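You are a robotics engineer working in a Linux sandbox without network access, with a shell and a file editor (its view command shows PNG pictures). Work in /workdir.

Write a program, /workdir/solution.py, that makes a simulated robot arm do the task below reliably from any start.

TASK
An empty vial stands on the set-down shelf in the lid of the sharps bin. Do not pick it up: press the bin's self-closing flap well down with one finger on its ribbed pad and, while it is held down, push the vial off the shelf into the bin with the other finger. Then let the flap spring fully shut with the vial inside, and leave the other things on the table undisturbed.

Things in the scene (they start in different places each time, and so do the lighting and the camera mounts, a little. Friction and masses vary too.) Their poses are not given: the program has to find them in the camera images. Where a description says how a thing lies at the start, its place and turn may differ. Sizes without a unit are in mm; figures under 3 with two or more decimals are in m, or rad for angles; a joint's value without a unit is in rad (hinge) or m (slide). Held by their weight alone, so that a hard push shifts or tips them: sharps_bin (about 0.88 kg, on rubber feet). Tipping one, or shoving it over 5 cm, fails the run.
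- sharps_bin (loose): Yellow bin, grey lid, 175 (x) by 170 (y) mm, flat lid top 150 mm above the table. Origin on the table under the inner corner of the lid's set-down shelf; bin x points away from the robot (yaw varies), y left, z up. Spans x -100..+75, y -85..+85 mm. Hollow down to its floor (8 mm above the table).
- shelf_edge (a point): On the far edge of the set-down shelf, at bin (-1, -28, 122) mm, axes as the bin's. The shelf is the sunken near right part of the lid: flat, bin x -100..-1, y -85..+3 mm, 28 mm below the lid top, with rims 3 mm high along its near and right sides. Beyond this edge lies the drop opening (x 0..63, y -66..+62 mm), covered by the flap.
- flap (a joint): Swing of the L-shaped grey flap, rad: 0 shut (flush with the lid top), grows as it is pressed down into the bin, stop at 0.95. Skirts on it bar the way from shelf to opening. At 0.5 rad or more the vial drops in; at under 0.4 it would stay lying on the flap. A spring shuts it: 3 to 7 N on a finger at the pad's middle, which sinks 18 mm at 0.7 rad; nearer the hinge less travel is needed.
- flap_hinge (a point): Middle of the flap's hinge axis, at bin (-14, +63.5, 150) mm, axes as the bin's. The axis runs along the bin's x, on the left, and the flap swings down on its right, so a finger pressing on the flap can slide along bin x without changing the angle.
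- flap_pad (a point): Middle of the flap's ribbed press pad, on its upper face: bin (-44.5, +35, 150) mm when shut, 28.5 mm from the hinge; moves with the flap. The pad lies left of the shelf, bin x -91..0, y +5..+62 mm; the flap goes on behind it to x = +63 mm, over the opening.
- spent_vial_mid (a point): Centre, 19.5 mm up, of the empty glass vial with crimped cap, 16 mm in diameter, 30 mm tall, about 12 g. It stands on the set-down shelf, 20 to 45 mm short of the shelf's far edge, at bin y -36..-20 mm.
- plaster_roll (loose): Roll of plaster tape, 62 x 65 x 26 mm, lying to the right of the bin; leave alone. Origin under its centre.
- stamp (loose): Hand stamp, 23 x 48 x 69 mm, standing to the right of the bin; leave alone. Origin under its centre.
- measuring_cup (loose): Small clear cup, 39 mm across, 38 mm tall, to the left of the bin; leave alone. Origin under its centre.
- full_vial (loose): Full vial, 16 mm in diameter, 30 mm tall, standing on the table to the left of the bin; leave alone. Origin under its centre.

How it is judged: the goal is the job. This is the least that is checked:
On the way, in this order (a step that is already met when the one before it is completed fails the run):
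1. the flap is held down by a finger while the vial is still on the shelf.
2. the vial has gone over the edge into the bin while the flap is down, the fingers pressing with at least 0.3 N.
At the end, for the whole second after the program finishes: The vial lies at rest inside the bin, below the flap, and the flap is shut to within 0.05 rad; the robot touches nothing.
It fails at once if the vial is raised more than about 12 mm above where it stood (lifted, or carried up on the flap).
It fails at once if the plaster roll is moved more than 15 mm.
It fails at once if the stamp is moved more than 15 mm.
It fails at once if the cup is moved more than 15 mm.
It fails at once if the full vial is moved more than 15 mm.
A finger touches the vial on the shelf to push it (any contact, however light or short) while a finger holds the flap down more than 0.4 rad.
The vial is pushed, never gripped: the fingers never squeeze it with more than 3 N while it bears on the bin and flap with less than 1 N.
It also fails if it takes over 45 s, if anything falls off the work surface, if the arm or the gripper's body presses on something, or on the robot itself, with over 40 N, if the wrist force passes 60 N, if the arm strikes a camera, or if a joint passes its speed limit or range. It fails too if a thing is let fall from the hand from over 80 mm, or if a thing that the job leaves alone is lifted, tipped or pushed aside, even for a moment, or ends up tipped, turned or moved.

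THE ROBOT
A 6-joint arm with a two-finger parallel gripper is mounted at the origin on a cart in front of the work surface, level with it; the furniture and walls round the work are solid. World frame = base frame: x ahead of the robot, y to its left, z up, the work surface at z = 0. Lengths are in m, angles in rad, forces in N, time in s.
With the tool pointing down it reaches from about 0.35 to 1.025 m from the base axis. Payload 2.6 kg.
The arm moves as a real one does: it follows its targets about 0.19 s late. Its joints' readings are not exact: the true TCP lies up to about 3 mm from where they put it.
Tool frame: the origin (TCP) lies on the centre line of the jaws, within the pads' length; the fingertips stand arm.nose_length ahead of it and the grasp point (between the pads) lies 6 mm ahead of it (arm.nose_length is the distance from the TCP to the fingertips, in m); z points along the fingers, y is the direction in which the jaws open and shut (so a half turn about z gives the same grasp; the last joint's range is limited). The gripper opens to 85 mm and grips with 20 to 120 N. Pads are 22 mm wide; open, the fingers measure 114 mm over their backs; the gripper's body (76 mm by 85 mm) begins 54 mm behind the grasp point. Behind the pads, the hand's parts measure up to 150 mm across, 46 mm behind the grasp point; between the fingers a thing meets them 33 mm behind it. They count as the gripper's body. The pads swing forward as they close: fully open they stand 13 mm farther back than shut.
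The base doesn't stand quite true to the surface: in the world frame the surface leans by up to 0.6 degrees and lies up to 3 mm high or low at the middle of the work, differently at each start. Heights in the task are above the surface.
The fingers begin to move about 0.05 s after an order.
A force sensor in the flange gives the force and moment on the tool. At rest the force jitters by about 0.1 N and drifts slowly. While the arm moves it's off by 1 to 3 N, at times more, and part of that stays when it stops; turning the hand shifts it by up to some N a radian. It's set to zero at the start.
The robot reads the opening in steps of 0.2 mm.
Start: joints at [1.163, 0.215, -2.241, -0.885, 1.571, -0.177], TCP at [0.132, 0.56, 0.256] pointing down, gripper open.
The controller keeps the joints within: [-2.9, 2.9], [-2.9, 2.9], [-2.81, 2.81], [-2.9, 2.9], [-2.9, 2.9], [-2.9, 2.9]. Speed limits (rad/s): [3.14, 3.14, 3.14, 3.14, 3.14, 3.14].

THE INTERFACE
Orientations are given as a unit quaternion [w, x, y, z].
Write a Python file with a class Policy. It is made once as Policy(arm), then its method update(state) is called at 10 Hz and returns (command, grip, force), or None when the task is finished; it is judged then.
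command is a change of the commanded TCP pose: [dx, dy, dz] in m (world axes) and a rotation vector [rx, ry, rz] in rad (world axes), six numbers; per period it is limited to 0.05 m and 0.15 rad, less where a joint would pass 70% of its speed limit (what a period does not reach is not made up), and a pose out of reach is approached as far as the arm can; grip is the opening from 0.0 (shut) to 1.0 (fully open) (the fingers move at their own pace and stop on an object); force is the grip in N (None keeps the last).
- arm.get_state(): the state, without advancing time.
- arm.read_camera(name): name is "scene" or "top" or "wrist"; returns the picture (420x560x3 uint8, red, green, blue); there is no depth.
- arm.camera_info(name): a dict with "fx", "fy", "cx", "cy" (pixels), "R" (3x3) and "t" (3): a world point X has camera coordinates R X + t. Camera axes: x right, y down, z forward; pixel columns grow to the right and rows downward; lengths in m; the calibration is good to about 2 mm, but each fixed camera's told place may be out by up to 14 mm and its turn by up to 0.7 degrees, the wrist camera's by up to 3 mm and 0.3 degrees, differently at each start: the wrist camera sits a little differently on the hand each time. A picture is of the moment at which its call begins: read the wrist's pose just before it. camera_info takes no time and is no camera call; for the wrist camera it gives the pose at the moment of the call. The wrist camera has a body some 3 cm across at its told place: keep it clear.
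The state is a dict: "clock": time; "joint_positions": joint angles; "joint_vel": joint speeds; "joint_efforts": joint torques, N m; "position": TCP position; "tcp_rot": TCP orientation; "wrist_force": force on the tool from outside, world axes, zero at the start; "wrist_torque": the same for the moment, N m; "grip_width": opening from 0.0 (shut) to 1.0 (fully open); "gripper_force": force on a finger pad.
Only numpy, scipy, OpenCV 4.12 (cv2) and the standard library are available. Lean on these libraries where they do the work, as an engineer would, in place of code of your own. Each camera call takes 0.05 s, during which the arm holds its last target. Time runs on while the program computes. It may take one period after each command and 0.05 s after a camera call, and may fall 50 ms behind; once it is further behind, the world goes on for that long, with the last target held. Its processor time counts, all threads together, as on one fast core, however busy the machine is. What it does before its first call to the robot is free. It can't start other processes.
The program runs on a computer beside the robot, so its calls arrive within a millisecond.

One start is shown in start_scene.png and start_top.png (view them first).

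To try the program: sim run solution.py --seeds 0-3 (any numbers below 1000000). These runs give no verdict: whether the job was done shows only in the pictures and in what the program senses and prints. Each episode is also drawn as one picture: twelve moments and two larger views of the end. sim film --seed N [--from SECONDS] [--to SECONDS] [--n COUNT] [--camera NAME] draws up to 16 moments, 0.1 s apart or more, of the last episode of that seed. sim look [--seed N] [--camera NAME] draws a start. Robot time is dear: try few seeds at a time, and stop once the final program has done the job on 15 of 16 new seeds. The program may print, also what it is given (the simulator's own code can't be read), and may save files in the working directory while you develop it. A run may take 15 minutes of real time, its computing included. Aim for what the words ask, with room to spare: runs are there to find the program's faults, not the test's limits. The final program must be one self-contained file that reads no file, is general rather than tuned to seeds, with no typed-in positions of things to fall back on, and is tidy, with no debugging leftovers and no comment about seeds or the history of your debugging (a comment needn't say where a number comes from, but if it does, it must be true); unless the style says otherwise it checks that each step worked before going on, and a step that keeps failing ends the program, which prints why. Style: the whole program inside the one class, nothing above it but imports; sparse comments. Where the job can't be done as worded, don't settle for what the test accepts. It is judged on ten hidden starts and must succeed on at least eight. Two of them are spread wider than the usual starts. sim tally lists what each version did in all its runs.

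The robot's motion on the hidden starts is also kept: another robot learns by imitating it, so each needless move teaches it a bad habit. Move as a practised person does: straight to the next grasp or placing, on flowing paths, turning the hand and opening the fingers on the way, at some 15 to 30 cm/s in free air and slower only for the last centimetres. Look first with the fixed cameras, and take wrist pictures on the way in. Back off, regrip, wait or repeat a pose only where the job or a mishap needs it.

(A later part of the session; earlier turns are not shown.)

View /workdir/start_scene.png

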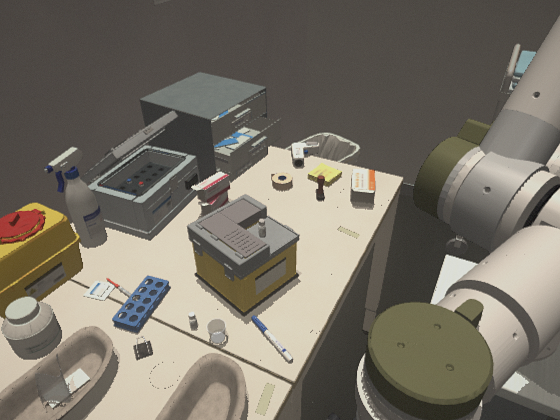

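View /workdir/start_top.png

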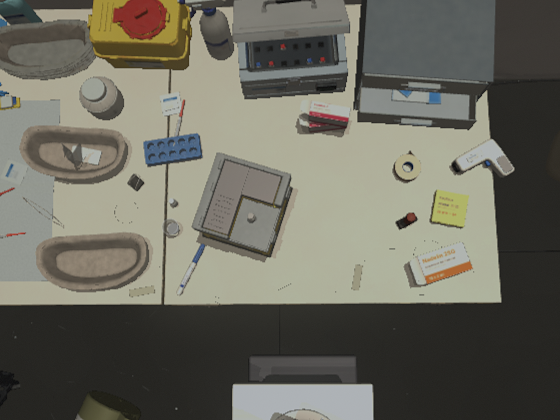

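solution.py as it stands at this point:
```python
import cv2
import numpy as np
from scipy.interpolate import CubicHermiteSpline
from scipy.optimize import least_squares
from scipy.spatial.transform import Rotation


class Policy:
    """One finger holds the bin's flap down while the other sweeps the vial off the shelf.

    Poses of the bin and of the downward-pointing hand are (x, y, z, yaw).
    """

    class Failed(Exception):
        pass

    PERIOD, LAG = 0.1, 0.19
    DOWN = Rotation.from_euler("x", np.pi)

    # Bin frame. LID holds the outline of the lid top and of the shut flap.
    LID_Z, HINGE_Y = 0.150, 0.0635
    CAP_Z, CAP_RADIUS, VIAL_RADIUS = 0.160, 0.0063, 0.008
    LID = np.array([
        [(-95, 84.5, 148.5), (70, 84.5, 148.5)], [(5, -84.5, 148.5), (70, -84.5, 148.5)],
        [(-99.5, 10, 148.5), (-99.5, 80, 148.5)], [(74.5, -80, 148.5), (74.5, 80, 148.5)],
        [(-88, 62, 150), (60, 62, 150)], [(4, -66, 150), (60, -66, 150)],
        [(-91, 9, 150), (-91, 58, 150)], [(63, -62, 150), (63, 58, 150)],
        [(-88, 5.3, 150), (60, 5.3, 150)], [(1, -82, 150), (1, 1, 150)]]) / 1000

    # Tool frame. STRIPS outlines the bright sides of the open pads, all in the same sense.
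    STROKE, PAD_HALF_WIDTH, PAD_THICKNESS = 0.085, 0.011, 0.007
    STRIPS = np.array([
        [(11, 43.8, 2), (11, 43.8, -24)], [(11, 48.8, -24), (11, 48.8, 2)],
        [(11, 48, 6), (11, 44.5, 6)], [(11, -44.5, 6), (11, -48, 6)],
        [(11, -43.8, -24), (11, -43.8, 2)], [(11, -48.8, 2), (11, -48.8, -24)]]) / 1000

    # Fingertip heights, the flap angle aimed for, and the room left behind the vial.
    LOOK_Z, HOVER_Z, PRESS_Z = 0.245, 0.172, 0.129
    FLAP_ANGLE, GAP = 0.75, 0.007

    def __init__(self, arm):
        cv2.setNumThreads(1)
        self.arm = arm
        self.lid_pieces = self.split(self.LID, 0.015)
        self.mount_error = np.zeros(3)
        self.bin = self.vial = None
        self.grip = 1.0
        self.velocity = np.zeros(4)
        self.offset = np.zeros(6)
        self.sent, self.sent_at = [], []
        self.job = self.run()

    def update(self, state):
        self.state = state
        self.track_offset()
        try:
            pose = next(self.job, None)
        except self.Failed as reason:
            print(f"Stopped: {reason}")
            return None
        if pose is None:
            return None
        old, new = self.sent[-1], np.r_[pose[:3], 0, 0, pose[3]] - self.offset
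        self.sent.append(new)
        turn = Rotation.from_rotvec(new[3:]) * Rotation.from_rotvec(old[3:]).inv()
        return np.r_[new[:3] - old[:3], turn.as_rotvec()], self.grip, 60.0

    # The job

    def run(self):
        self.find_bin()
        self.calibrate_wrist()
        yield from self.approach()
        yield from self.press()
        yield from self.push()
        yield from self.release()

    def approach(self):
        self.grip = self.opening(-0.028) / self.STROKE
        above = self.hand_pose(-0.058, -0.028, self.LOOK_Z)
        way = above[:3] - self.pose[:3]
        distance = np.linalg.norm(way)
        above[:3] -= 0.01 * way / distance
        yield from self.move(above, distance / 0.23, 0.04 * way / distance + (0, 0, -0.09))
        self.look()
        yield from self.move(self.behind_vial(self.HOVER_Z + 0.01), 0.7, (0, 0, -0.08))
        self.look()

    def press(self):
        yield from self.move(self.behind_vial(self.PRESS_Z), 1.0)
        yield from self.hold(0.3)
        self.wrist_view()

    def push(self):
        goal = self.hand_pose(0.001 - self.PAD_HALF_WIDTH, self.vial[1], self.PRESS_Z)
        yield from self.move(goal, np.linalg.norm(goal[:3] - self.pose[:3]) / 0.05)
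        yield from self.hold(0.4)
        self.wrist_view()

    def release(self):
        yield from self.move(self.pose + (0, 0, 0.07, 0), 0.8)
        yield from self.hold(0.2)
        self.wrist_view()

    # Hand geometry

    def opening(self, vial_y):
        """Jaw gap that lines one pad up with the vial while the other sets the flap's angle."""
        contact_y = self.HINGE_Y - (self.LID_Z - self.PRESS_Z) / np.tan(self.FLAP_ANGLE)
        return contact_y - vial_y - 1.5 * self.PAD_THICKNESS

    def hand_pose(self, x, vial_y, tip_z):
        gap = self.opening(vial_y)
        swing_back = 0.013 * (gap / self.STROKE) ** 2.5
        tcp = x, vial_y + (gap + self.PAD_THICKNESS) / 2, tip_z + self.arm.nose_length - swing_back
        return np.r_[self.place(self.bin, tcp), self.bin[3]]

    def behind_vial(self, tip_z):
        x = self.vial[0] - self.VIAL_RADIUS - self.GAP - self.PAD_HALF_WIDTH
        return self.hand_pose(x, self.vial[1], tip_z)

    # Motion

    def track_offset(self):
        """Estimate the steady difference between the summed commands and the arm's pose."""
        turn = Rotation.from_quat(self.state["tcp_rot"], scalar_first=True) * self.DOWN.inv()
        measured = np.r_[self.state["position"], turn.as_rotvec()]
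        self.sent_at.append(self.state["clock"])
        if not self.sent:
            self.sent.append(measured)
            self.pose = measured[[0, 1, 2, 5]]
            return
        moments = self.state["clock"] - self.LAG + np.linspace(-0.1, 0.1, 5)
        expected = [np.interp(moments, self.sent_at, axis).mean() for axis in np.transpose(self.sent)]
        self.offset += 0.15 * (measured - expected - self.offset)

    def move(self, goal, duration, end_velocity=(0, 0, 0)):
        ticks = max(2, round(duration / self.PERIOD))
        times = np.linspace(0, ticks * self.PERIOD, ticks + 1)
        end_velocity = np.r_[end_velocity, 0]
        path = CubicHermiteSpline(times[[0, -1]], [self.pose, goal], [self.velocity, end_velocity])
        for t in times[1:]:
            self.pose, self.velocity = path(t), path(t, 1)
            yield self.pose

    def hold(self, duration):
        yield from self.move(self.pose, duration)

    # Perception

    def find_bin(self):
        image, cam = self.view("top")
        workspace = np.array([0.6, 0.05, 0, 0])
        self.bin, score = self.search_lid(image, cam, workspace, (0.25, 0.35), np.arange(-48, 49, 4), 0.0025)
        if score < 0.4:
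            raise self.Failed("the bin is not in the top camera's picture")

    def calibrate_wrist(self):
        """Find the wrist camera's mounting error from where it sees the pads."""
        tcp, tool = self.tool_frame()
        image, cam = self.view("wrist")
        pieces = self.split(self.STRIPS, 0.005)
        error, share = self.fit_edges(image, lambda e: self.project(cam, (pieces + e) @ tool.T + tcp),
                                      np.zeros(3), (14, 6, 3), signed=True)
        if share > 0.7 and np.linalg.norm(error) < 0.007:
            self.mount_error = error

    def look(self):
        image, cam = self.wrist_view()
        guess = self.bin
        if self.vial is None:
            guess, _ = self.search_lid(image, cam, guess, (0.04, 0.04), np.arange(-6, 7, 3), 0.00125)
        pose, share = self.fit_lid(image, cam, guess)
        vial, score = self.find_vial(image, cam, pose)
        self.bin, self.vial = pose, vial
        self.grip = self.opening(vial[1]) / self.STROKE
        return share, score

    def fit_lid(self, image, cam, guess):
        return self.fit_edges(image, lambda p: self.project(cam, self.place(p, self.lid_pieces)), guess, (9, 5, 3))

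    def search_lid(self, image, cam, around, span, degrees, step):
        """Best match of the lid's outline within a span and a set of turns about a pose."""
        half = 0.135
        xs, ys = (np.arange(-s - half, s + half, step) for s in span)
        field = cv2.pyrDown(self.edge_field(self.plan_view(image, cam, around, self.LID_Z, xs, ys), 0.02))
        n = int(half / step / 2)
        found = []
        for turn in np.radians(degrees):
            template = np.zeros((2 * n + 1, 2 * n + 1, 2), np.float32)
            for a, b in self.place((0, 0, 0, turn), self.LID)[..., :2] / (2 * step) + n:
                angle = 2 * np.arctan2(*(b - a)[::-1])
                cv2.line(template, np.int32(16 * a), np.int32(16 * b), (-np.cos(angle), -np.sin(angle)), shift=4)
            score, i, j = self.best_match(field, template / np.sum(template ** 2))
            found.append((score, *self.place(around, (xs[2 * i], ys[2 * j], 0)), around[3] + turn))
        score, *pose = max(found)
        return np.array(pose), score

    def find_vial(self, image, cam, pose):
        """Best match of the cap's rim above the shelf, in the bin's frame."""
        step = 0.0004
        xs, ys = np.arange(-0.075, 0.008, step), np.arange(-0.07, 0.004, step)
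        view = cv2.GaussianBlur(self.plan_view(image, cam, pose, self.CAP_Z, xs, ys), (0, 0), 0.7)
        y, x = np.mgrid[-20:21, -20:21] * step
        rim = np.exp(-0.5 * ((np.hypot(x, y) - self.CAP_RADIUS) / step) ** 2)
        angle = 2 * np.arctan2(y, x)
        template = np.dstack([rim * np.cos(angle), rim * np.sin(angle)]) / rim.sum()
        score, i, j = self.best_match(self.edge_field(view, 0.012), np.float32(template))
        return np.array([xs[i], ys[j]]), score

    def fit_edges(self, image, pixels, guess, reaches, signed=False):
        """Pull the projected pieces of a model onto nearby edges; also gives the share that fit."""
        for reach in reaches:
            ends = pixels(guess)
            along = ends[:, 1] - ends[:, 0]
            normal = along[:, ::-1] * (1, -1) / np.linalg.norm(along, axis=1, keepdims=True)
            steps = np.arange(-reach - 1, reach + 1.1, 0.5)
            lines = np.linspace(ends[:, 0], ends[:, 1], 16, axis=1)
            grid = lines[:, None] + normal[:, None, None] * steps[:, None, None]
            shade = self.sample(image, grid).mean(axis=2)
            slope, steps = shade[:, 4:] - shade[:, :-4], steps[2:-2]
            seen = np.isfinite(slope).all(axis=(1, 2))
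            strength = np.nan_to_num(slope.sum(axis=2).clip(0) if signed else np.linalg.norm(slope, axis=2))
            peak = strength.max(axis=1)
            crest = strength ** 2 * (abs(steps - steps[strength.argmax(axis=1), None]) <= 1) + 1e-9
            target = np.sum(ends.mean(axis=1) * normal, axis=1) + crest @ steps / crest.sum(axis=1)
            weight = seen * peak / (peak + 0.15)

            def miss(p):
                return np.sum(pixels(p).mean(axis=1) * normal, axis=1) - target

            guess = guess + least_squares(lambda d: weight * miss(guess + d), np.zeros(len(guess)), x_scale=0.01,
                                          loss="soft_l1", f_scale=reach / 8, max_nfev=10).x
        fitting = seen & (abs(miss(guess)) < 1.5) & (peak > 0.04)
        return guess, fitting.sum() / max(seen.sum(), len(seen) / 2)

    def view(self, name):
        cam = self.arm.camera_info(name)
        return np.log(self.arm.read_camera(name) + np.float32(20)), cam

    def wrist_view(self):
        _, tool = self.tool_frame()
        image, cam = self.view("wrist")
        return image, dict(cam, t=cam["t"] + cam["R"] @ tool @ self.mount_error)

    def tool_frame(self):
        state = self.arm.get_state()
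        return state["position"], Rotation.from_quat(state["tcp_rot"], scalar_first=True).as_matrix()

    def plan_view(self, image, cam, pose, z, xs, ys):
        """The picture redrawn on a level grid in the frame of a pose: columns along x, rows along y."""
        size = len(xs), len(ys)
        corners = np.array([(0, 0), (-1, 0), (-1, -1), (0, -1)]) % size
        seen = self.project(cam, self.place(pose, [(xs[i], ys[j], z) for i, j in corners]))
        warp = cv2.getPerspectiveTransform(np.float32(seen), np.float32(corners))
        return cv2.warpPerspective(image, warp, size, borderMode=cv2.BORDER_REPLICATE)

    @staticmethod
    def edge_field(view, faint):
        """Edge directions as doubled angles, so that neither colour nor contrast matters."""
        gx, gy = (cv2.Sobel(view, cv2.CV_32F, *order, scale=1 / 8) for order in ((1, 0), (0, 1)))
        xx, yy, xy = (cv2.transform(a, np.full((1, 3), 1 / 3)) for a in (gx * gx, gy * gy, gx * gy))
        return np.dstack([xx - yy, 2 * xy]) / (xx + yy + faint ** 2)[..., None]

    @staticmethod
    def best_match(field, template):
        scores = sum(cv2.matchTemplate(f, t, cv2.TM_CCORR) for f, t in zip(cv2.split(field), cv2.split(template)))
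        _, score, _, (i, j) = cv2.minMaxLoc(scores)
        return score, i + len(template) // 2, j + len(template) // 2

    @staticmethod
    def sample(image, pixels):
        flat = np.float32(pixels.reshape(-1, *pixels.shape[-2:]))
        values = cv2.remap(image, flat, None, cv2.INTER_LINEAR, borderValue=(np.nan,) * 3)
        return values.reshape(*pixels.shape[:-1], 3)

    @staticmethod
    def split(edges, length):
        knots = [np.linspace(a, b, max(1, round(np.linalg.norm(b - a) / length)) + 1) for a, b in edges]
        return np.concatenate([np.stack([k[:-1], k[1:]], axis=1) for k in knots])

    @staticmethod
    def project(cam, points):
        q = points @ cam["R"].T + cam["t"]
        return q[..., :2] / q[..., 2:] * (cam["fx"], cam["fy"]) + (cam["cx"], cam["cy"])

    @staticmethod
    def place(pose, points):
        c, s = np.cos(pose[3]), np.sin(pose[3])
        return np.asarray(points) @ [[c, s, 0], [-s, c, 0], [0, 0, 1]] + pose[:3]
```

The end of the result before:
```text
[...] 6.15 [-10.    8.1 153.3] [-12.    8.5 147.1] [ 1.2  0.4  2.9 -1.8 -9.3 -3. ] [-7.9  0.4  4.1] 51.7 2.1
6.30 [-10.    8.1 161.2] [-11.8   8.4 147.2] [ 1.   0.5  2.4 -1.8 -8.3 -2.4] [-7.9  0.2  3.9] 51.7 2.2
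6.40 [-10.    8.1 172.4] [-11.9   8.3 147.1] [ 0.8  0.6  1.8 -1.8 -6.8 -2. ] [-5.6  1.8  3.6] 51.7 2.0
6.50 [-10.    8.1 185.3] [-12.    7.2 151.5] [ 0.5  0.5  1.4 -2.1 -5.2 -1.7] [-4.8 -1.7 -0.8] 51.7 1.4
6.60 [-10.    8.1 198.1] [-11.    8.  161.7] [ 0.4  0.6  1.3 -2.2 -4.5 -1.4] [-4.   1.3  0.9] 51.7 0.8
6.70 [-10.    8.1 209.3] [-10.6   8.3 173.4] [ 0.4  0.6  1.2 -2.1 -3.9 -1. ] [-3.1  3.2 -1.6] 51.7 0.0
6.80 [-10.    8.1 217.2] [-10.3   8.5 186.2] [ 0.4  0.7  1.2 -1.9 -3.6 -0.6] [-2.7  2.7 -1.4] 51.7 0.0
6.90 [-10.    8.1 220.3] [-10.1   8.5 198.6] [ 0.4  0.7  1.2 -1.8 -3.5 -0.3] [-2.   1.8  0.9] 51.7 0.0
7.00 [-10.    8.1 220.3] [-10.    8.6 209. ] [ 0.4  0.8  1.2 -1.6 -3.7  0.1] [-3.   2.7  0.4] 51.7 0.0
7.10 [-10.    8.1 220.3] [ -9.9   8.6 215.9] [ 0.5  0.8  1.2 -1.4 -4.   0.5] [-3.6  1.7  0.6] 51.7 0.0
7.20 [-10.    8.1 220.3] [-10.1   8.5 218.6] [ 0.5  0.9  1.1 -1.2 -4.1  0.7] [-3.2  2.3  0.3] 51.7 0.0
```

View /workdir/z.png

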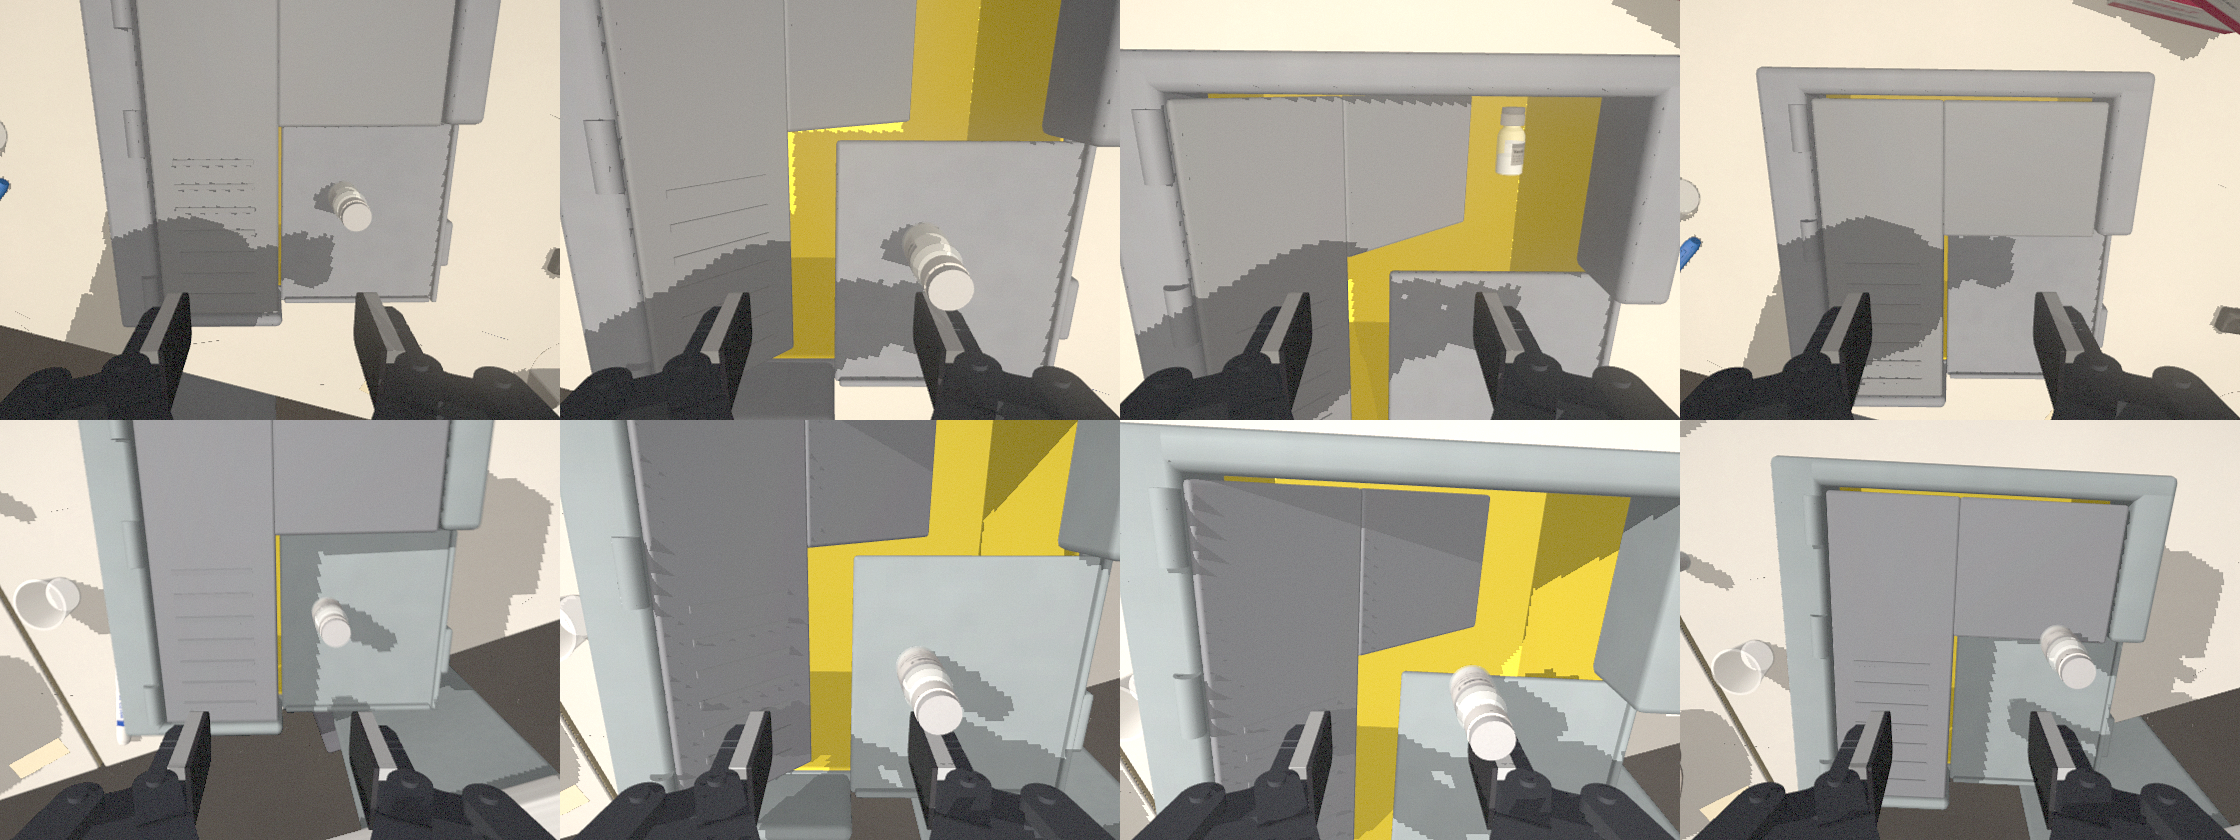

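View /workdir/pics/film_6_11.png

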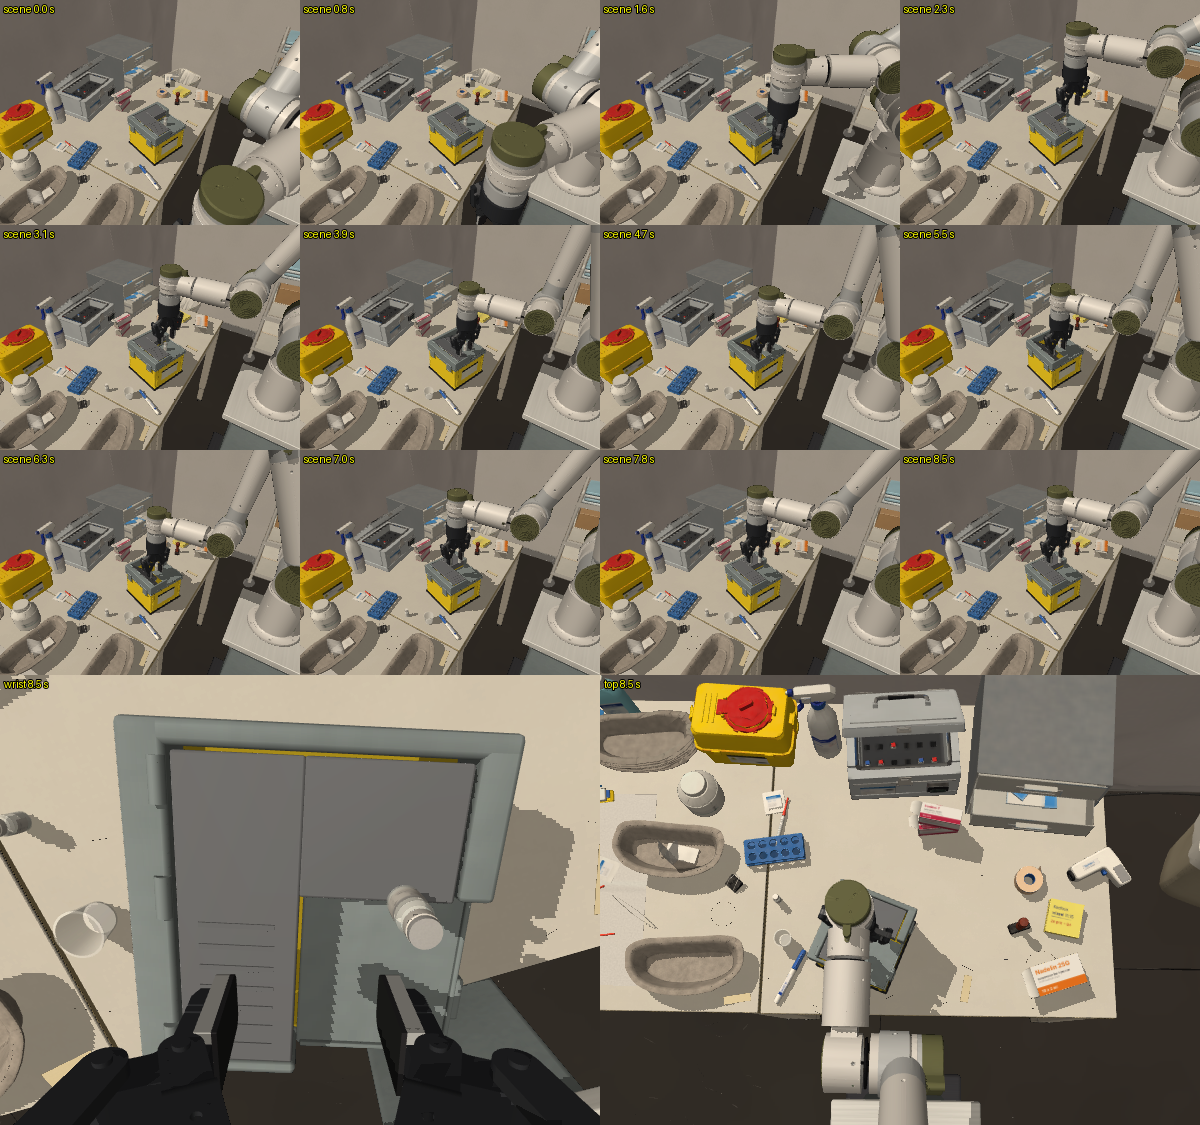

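```bash
cd /workdir; cat > t7.py <<'E'
from solution import *
import pickle
np.set_printoptions(precision=4,suppress=True,linewidth=160)
p=Policy(None)
FIX=np.array([[(-95, 84.5, 148.5), (70, 84.5, 148.5)], [(5, -84.5, 148.5), (70, -84.5, 148.5)],[(74.5, -80, 148.5), (74.5, 80, 148.5)],[(-1,-60,122),(-1,0,122)],[(-85,3,122),(-4,3,122)]])/1000
FL=np.array([[(4, -66, 150), (55, -66, 150)],[(-85, 5, 150), (-3, 5, 150)], [(1, -62, 150), (1, 1, 150)]])/1000
FIX,FL=p.split(FIX,.015),p.split(FL,.015)
def model(q):
    h=np.array([0,.0635,.15]);return p.place(q,np.concatenate([FIX,(FL-h)@Rotation.from_euler('x',q[4]).as_matrix().T+h]))
rows=[]
for f in('580_55','470_85'):
    D=pickle.load(open(f'd/r_{f}.pkl','rb'));row=[]
    for k,w in enumerate(D['w'][-3:]):
        tool=Rotation.from_quat(w['st']['tcp_rot'],scalar_first=True).as_matrix();c=w['cam'];c=dict(c,t=c['t']+c['R']@tool@w['mount']);L=np.log(w['im']+np.float32(20))
        if k<2:
            q,s=p.fit_edges(L,lambda q:p.project(c,model(q)),np.r_[w['bin'],.75],(30,20,10,5,3));M=model(q)
        else:
            g,_=p.search_lid(L,c,w['bin'],(.03,.03),np.arange(-6,7,3),.00125);q,s=p.fit_lid(L,c,g);M=p.place(q,p.LID)
        print(f,k,p.place([0,0,0,-w['bin'][3]],q[:3]-w['bin'][:3])*1000,q[3]-w['bin'][3],q[4:],s)
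        o=w['im'][...,::-1].copy()
        for a,b in p.project(c,M):cv2.line(o,np.int32(a),np.int32(b),(0,0,255))
        row.append(o)
    rows.append(cv2.hconcat(row))
    o=np.array([s['offset'] for s in D['log']]);print(np.round(1000*(o[:-1]+(o[1:]-o[:-1])/.15)[::2,[0,2,4]].T,1))
cv2.imwrite('z.png',cv2.vconcat(rows))
E
python3 t7.py
```

View /workdir/z.png

```text
580_55 0 [0.4409 0.1796 1.1516] -0.004556467150049426 [0.7427] 0.851063829787234
580_55 1 [2.839  1.0533 0.409 ] -0.009884050861302951 [0.7166] 0.7333333333333333
580_55 2 [3.0192 5.5126 0.7271] -0.007159124068602474 [] 0.5972222222222222
[[ -0.2   0.5   1.6   3.2   3.9   4.3   4.4   4.4   4.3   0.9   0.8  -1.2  -1.5  -1.   -0.7   3.8   3.8   3.9   2.8   1.5   1.2   1.8   2.6   2.7   2.8   0.9
   -0.2  -0.4  -0.8  -1.2  -1.4  -1.   -1.4  -1.6  -0.9  -0.5   0.2]
 [ -0.1   2.8   4.3   6.4   7.2   7.6   7.9   8.    8.    4.6   7.8   5.9   6.1   6.    3.9   7.1   6.1   5.9   6.6   4.2   4.1   5.2   5.9   6.1   6.1   5.3
    4.    3.7   3.5   3.3   3.2   3.4   1.2   1.2   2.5   2.4   2.9]
 [  2.   -5.1  -8.3 -15.1 -17.4 -18.3 -19.4 -20.5 -21.6 -15.1 -22.4 -14.7 -15.1 -14.8  -8.7 -17.6 -15.8 -15.2 -13.8 -11.5 -11.3 -14.7 -16.5 -17.  -17.9 -16.8
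  -12.5 -11.8 -11.3 -11.  -10.9 -10.8  -7.2  -2.5  -6.4  -8.6 -10.6]]
470_85 0 [-0.291   0.2655  0.9374] -0.0023406318861263764 [0.7086] 0.9629629629629629
470_85 1 [  0.5187   9.2217 -18.1743] -0.04841569960061837 [0.6384] 0.5
470_85 2 [11.4082  5.4301  1.5157] -0.04531155224047556 [] 0.75
[[ -0.2   0.5   1.5   3.1   3.7   4.1   4.2   4.1   3.9   2.9   1.4   1.4   1.    2.    2.3   2.2   3.4   3.8   4.7   6.1   6.3   6.7   6.5   3.5   1.5   1.4
    1.    0.5   0.    0.1  -0.5  -0.1   0.4   0.6   0.4]
 [  0.    3.1   2.    3.9   4.6   5.    5.2   5.2   5.2   5.4   5.9   6.1   6.6   5.    5.1   5.2   5.6   5.    5.7   6.8   6.8   7.1   7.1   6.3   4.9   5.
    3.5   1.9   1.3   0.8  -1.5   0.8   1.1   1.1   0.4]
 [  0.6  -6.1  -4.2 -11.  -12.2 -12.9 -14.  -15.1 -16.4 -16.5 -16.6 -17.3 -15.8 -15.2 -14.6 -12.  -15.5 -14.9 -17.  -20.3 -20.3 -21.6 -22.3 -19.6 -14.7 -14.9
  -10.7  -6.6  -5.   -3.8   1.4  -0.   -1.9  -4.6  -4.8]]
```

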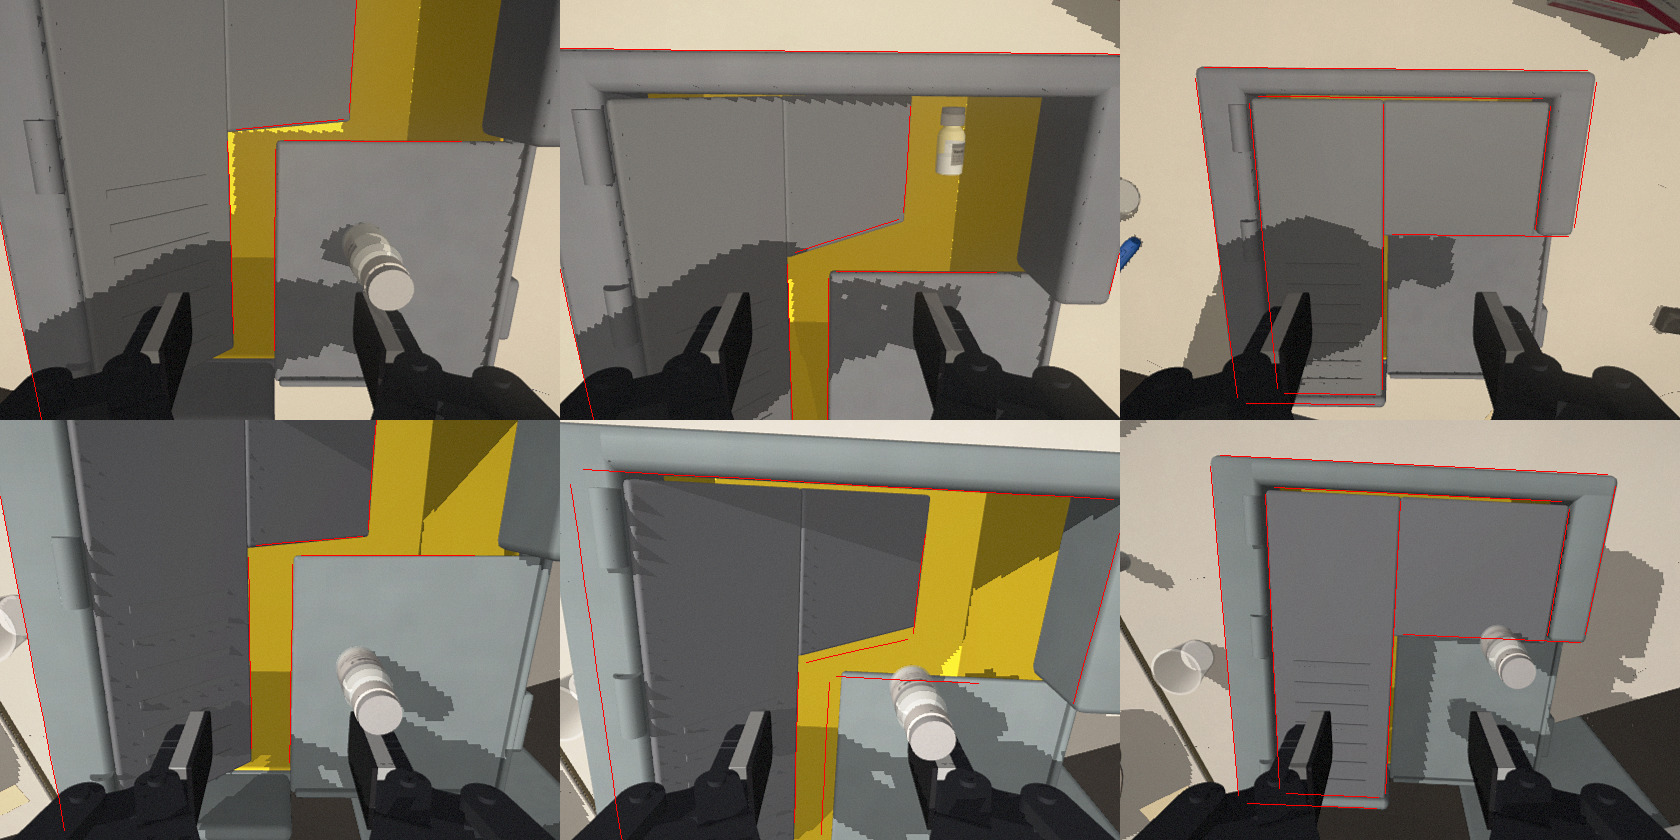

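```bash
cd /workdir; cat > edit.py <<'E'
s=open('solution.py').read()
head='''import cv2
import numpy as np
from scipy.interpolate import CubicHermiteSpline
from scipy.optimize import least_squares
from scipy.spatial.transform import Rotation


class Policy:
    """One finger holds the bin's flap down while the other sweeps the vial off the shelf.

    The hand leans so that it presses far from the hinge, where the spring is weakest:
    the sliding finger would otherwise drag the bin along.
    The bin's pose is (x, y, z, yaw, flap angle) and the hand's is (x, y, z, yaw, lean).
    """

    class Failed(Exception):
        pass

    PERIOD, LAG, TRIES = 0.1, 0.19, 3

    # Bin frame.
    LID_Z = 0.150
    HINGE = np.array([0, 0.0635, LID_Z])
    CAP_Z, CAP_RADIUS, VIAL_RADIUS = 0.160, 0.0063, 0.008
    LID_EDGES = np.array([
        [(-95, 84.5, 148.5), (70, 84.5, 148.5)], [(5, -84.5, 148.5), (70, -84.5, 148.5)],
        [(-99.5, 10, 148.5), (-99.5, 80, 148.5)], [(74.5, -80, 148.5), (74.5, 80, 148.5)]]) / 1000
    FLAP_EDGES = np.array([
        [(-88, 62, 150), (60, 62, 150)], [(4, -66, 150), (60, -66, 150)],
        [(-91, 9, 150), (-91, 58, 150)], [(63, -62, 150), (63, 58, 150)],
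        [(-88, 5.3, 150), (60, 5.3, 150)], [(1, -62, 150), (1, 1, 150)]]) / 1000
    # Borders of the yellow inside when the flap is down, with the yellow on their right.
    SHELF_BORDER = np.array([[(-1, 0, 122), (-1, -55, 122)], [(-70, 3, 122), (-4, 3, 122)]]) / 1000
    FLAP_BORDER = np.array([
        [(50, -66, 150), (4, -66, 150)], [(0.5, -62, 150), (0.5, 1, 150)], [(-3, 5, 150), (-70, 5, 150)]]) / 1000

    # Tool frame. STRIPS outlines the bright sides of the open pads, all in the same sense.
    STROKE, PAD_HALF_WIDTH, PAD_THICKNESS = 0.085, 0.011, 0.007
    STRIPS = np.array([
        [(11, 43.8, 2), (11, 43.8, -24)], [(11, 48.8, -24), (11, 48.8, 2)],
        [(11, 48, 6), (11, 44.5, 6)], [(11, -44.5, 6), (11, -48, 6)],
        [(11, -43.8, -24), (11, -43.8, 2)], [(11, -48.8, 2), (11, -48.8, -24)]]) / 1000

    # Heights of the pushing fingertip, and the other fingertip's distance from the hinge.
    LOOK_Z, HOVER_Z, PUSH_Z = 0.250, 0.188, 0.130
    LEVER = 0.053

    def __init__(self, arm):
        cv2.setNumThreads(1)
        self.arm = arm
        self.mount_error = np.zeros(3)
        self.bin = None
        self.vial = None
        self.press_angle = 0.65
        self.grip = 1.0
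        self.velocity = np.zeros(5)
        self.offset = np.zeros(3)
        self.sent, self.sent_at = [], []
        self.job = self.run()

    def update(self, state):
        self.track_offset(state)
        before = self.pose
        try:
            next(self.job)
        except StopIteration:
            return None
        except self.Failed as reason:
            print(f"Stopped: {reason}.")
            return None
        self.sent.append(self.pose[:3] - self.offset)
        turn = Rotation.from_euler("ZX", self.pose[3:]) * Rotation.from_euler("ZX", before[3:]).inv()
        return np.r_[self.sent[-1] - self.sent[-2], turn.as_rotvec()], self.grip, 60.0

    # The job

    def run(self):
        self.find_bin()
        self.calibrate_wrist()
        yield from self.approach()
        yield from self.press()
        yield from self.push()
        yield from self.release()

    def approach(self):
        above = self.aim(-0.058, -0.028, self.LOOK_Z)
        distance = np.linalg.norm(above[:3] - self.pose[:3])
        heading = (above[:3] - self.pose[:3]) / distance
        above[:3] -= 0.01 * heading
        yield from self.move(above, distance / 0.23, 0.04 * heading + (0, 0, -0.09))
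        yield from self.look()
        yield from self.move(self.behind_vial(self.HOVER_Z), 0.7, (0, 0, -0.09))
        yield from self.look()

    def look(self):
        for _ in range(self.TRIES):
            image, cam = self.wrist_view()
            pose, share = self.fit_shut(image, cam)
            vial = self.find_vial(image, cam, pose)
            if share > 0.5 and vial is not None:
                self.bin, self.vial = pose, vial
                return
            yield from self.move(self.pose, 0.4)
        raise self.Failed("the wrist camera cannot find the lid and a vial standing on its shelf")

    def press(self):
        yield from self.move(self.behind_vial(self.PUSH_Z), 1.0)
        yield from self.move(self.pose, 0.2)
        for _ in range(self.TRIES):
            self.look_inside()
            if self.vial is None:
                raise self.Failed("the vial is no longer standing on the shelf")
            if self.bin[4] > 0.58:
                return
            self.press_angle = min(self.press_angle + 0.06, 0.8)
            yield from self.move(self.behind_vial(self.PUSH_Z), 0.5)
        raise self.Failed("the flap does not go down far enough")

    def push(self):
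        for _ in range(self.TRIES):
            lane = self.vial[1]
            goal = self.aim(0.004 - self.PAD_HALF_WIDTH, lane, self.PUSH_Z)
            yield from self.move(goal, max(0.5, np.linalg.norm(goal[:3] - self.pose[:3]) / 0.055))
            yield from self.move(self.pose, 0.4)
            self.look_inside()
            if self.vial is None:
                return
            if abs(self.vial[1] - lane) > 0.005:
                yield from self.move(self.behind_vial(self.PUSH_Z, lane), 0.7)
                yield from self.move(self.behind_vial(self.PUSH_Z), 0.4)
        raise self.Failed("the vial does not go over the edge")

    def release(self):
        # Rising along the flap's swing keeps the finger from shoving the bin sideways.
        rise = self.place((0, 0, 0, self.bin[3]), (0, -0.02, 0.075))
        yield from self.move(self.pose + np.r_[rise, 0, 0], 0.8)
        for _ in range(self.TRIES):
            yield from self.move(self.pose, 0.2)
            image, cam = self.wrist_view()
            pose, share = self.fit_shut(image, cam)
            if share > 0.5 and abs(pose[4]) < 0.04:
                if self.find_vial(image, cam, pose) is not None:
                    raise self.Failed("the vial is still outside the bin")
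                print("Done: the vial is off the shelf and the flap is shut.")
                return
        raise self.Failed("the flap is not seen to shut")

    # Motion

    def aim(self, x, lane, height):
        """Set the jaws for pushing along bin y = lane; gives the hand's pose with that fingertip at x, height."""
        presser = self.HINGE[1:] - self.LEVER * np.array([np.cos(self.press_angle), np.sin(self.press_angle)])
        pusher = np.array([lane - 0.0015, self.PUSH_Z])
        span = np.linalg.norm(presser - pusher)
        across = (presser - pusher) / span
        gap = span - 1.5 * self.PAD_THICKNESS
        self.grip = min(gap / self.STROKE, 1.0)
        nose = self.arm.nose_length - 0.013 * self.grip ** 2.5
        y, z = pusher + across * (gap + self.PAD_THICKNESS) / 2 + nose * np.array([-across[1], across[0]])
        tcp = self.place(self.bin, (x, y, z + height - self.PUSH_Z))
        return np.r_[tcp, self.bin[3], np.arcsin(across[1])]

    def behind_vial(self, height, lane=None):
        x = max(self.vial[0] - self.VIAL_RADIUS - 0.007, -0.065) - self.PAD_HALF_WIDTH
        return self.aim(x, self.vial[1] if lane is None else lane, height)

    def move(self, goal, duration, end_velocity=(0, 0, 0)):
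        ticks = round(duration / self.PERIOD)
        times = np.arange(ticks + 1) * self.PERIOD
        path = CubicHermiteSpline(times[[0, -1]], [self.pose, goal], [self.velocity, np.r_[end_velocity, 0, 0]])
        for t in times[1:]:
            self.pose, self.velocity = path(t), path(t, 1)
            yield

    def track_offset(self, state):
        """Estimate how far the TCP stays from its commanded place, the arm's lag aside."""
        self.sent_at.append(state["clock"])
        if not self.sent:
            position, tool = self.tool_frame()
            self.sent.append(position)
            self.pose = np.r_[position, np.arctan2(tool[1, 0], tool[0, 0]), 0]
        moments = state["clock"] - self.LAG + np.linspace(-0.1, 0.1, 5)
        expected = [np.interp(moments, self.sent_at, axis).mean() for axis in np.transpose(self.sent)]
        self.offset += 0.15 * (state["position"] - expected - self.offset)

    # Perception

    def find_bin(self):
        image, cam = self.view("top")
        work_area = np.array([0.6, 0.05, 0, 0])
        self.bin, score = self.search_lid(image, cam, work_area, (0.25, 0.35), np.arange(-60, 61, 4), 0.0025)
        if score < 0.4:
            raise self.Failed("the top camera cannot find the bin")

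    def calibrate_wrist(self):
        """Find the wrist camera's mounting error from where it sees the pads."""
        tcp, tool = self.tool_frame()
        image, cam = self.view("wrist")
        pieces = self.split(self.STRIPS, 0.005)
        error, share = self.fit_edges(image, cam, lambda e: (pieces + e) @ tool.T + tcp,
                                      np.zeros(3), (14, 6, 3), signed=True)
        if share > 0.7 and np.linalg.norm(error) < 0.007:
            self.mount_error = error
        else:
            print("The pads are not seen clearly: using the wrist camera's stated mount.")

    def fit_shut(self, image, cam):
        guess, _ = self.search_lid(image, cam, self.bin, (0.04, 0.04), np.arange(-6, 7, 3), 0.00125)
        return self.fit_edges(image, cam, self.bin_model(self.LID_EDGES, self.FLAP_EDGES), guess, (9, 5, 3))

    def look_inside(self):
        """With the flap down, update its angle, the bin's place and the vial's."""
        image, cam = self.wrist_view()
        yellow = cv2.transform(image, np.array([[0.5, 0.5, -1]]))
        model, z = self.bin_model(self.SHELF_BORDER, self.FLAP_BORDER), self.bin[2]
        guess = np.r_[self.bin[[0, 1, 3]], self.press_angle]
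        fit, share = self.fit_edges(yellow, cam, lambda p: model(np.insert(p, 2, z)), guess, (45, 20, 8, 4), signed=True)
        if share < 0.4:
            raise self.Failed("the flap is not seen open")
        self.bin = np.insert(fit, 2, z)
        self.vial = self.find_vial(image, cam, self.bin)

    def bin_model(self, fixed, swinging):
        """A function from the bin's pose to short pieces of the given edges in the world."""
        fixed, swinging = self.split(fixed, 0.015), self.split(swinging, 0.015) - self.HINGE

        def model(pose):
            swing = Rotation.from_rotvec((pose[4], 0, 0)).as_matrix()
            return self.place(pose, np.concatenate([fixed, swinging @ swing.T + self.HINGE]))

        return model

'''
tail=s[s.index('    def search_lid'):]
tail=tail.replace('''        found = []
''','''        outline = np.concatenate([self.LID_EDGES, self.FLAP_EDGES])
        found = []
''').replace('turn), self.LID)','turn), outline)').replace('around[3] + turn))','around[3] + turn, 0))')
tail=tail.replace('''"""Best match of the cap's rim above the shelf, in the bin's frame."""''','''"""Bin (x, y) of a vial standing on the shelf, from its cap's rim, or None."""''')
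tail=tail.replace('np.arange(-0.075, 0.008, step)','np.arange(-0.075, 0.014, step)')
tail=tail.replace('return np.array([xs[i], ys[j]]), score','return np.array([xs[i], ys[j]]) if score > 0.5 else None')
tail=tail.replace('def fit_edges(self, image, pixels,','def fit_edges(self, image, cam, model,').replace('ends = pixels(guess)','ends = self.project(cam, model(guess))').replace('pixels(p).mean','self.project(cam, model(p)).mean')
tail=tail.replace('values.reshape(*pixels.shape[:-1], 3)','values.reshape(*pixels.shape[:-1], -1)')
open('solution.py','w').write(head+tail)
E
cp solution.py v1.py; python3 edit.py
cat > t8.py <<'E'
from solution import *
import pickle,glob,time,sys
np.set_printoptions(precision=4,suppress=True,linewidth=160)
class A:
    nose_length=.025
    def set(s,st,c,im): s.st,s.c,s.im=st,c,im
    def get_state(s):return s.st
    def camera_info(s,n):return s.c
    def read_camera(s,n):return s.im
class P(Policy):
    def fit_edges(s,*a,**k):
        r=super().fit_edges(*a,**k);s.share=r[1];return r
    def best_match(s,*a):
        r=Policy.best_match(*a);s.score=r[0];return r
if __name__=='__main__':
  for f in sys.argv[1:]:
    D=pickle.load(open(f'd/r_{f}.pkl','rb'));a=A();p=P(a)
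    for k,w in enumerate(D['w']):
        if k<2:continue
        a.set(w['st'],w['cam'],w['im']);p.mount_error=w['mount'];p.bin=np.r_[w['bin'][:4],0];t=time.process_time()
        if k in(4,5):
            try:p.look_inside();print(k,'open',p.bin,round(p.share,2),p.vial,round(p.score,2),round(time.process_time()-t,3))
            except p.Failed as e:print(e,p.share)
        else:
            im,c=p.wrist_view();q,s=p.fit_shut(im,c);print(k,'shut',q,round(s,2),p.find_vial(im,c,q),round(p.score,2),round(time.process_time()-t,3))
E
python3 t8.py 580_55 470_85
```

```text
2 shut [ 0.5913  0.0391 -0.0008  0.3227  0.0063] 0.84 [-0.0374 -0.03  ] 0.89 1.214
3 shut [ 0.5908  0.0376 -0.0011  0.3172  0.0279] 0.73 [-0.037  -0.0292] 0.89 0.42
4 open [ 0.5909  0.0384 -0.002   0.3211  0.7396] 1.0 [-0.0378 -0.03  ] 0.91 0.087
5 open [ 0.5927  0.0403 -0.002   0.3246  0.7089] 0.84 None 0.42 0.049
6 shut [ 0.5917  0.0439 -0.0001  0.3158  0.0366] 0.66 None 0.37 0.101
2 shut [ 0.4852  0.0869 -0.0058 -0.3386 -0.0491] 0.83 [-0.0406 -0.0224] 0.72 0.097
3 shut [ 0.4858  0.0877 -0.0048 -0.3235  0.0137] 0.79 [-0.0422 -0.0208] 0.86 0.116
4 open [ 0.4858  0.0881 -0.0052 -0.3296  0.7094] 1.0 [-0.0426 -0.0216] 0.88 0.091
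5 open [ 0.498   0.0892 -0.0052 -0.3681  0.7117] 1.0 [-0.005  -0.0232] 0.88 0.04
6 shut [ 0.4983  0.0895 -0.0035 -0.3676  0.0148] 0.81 None 0.43 0.078
```

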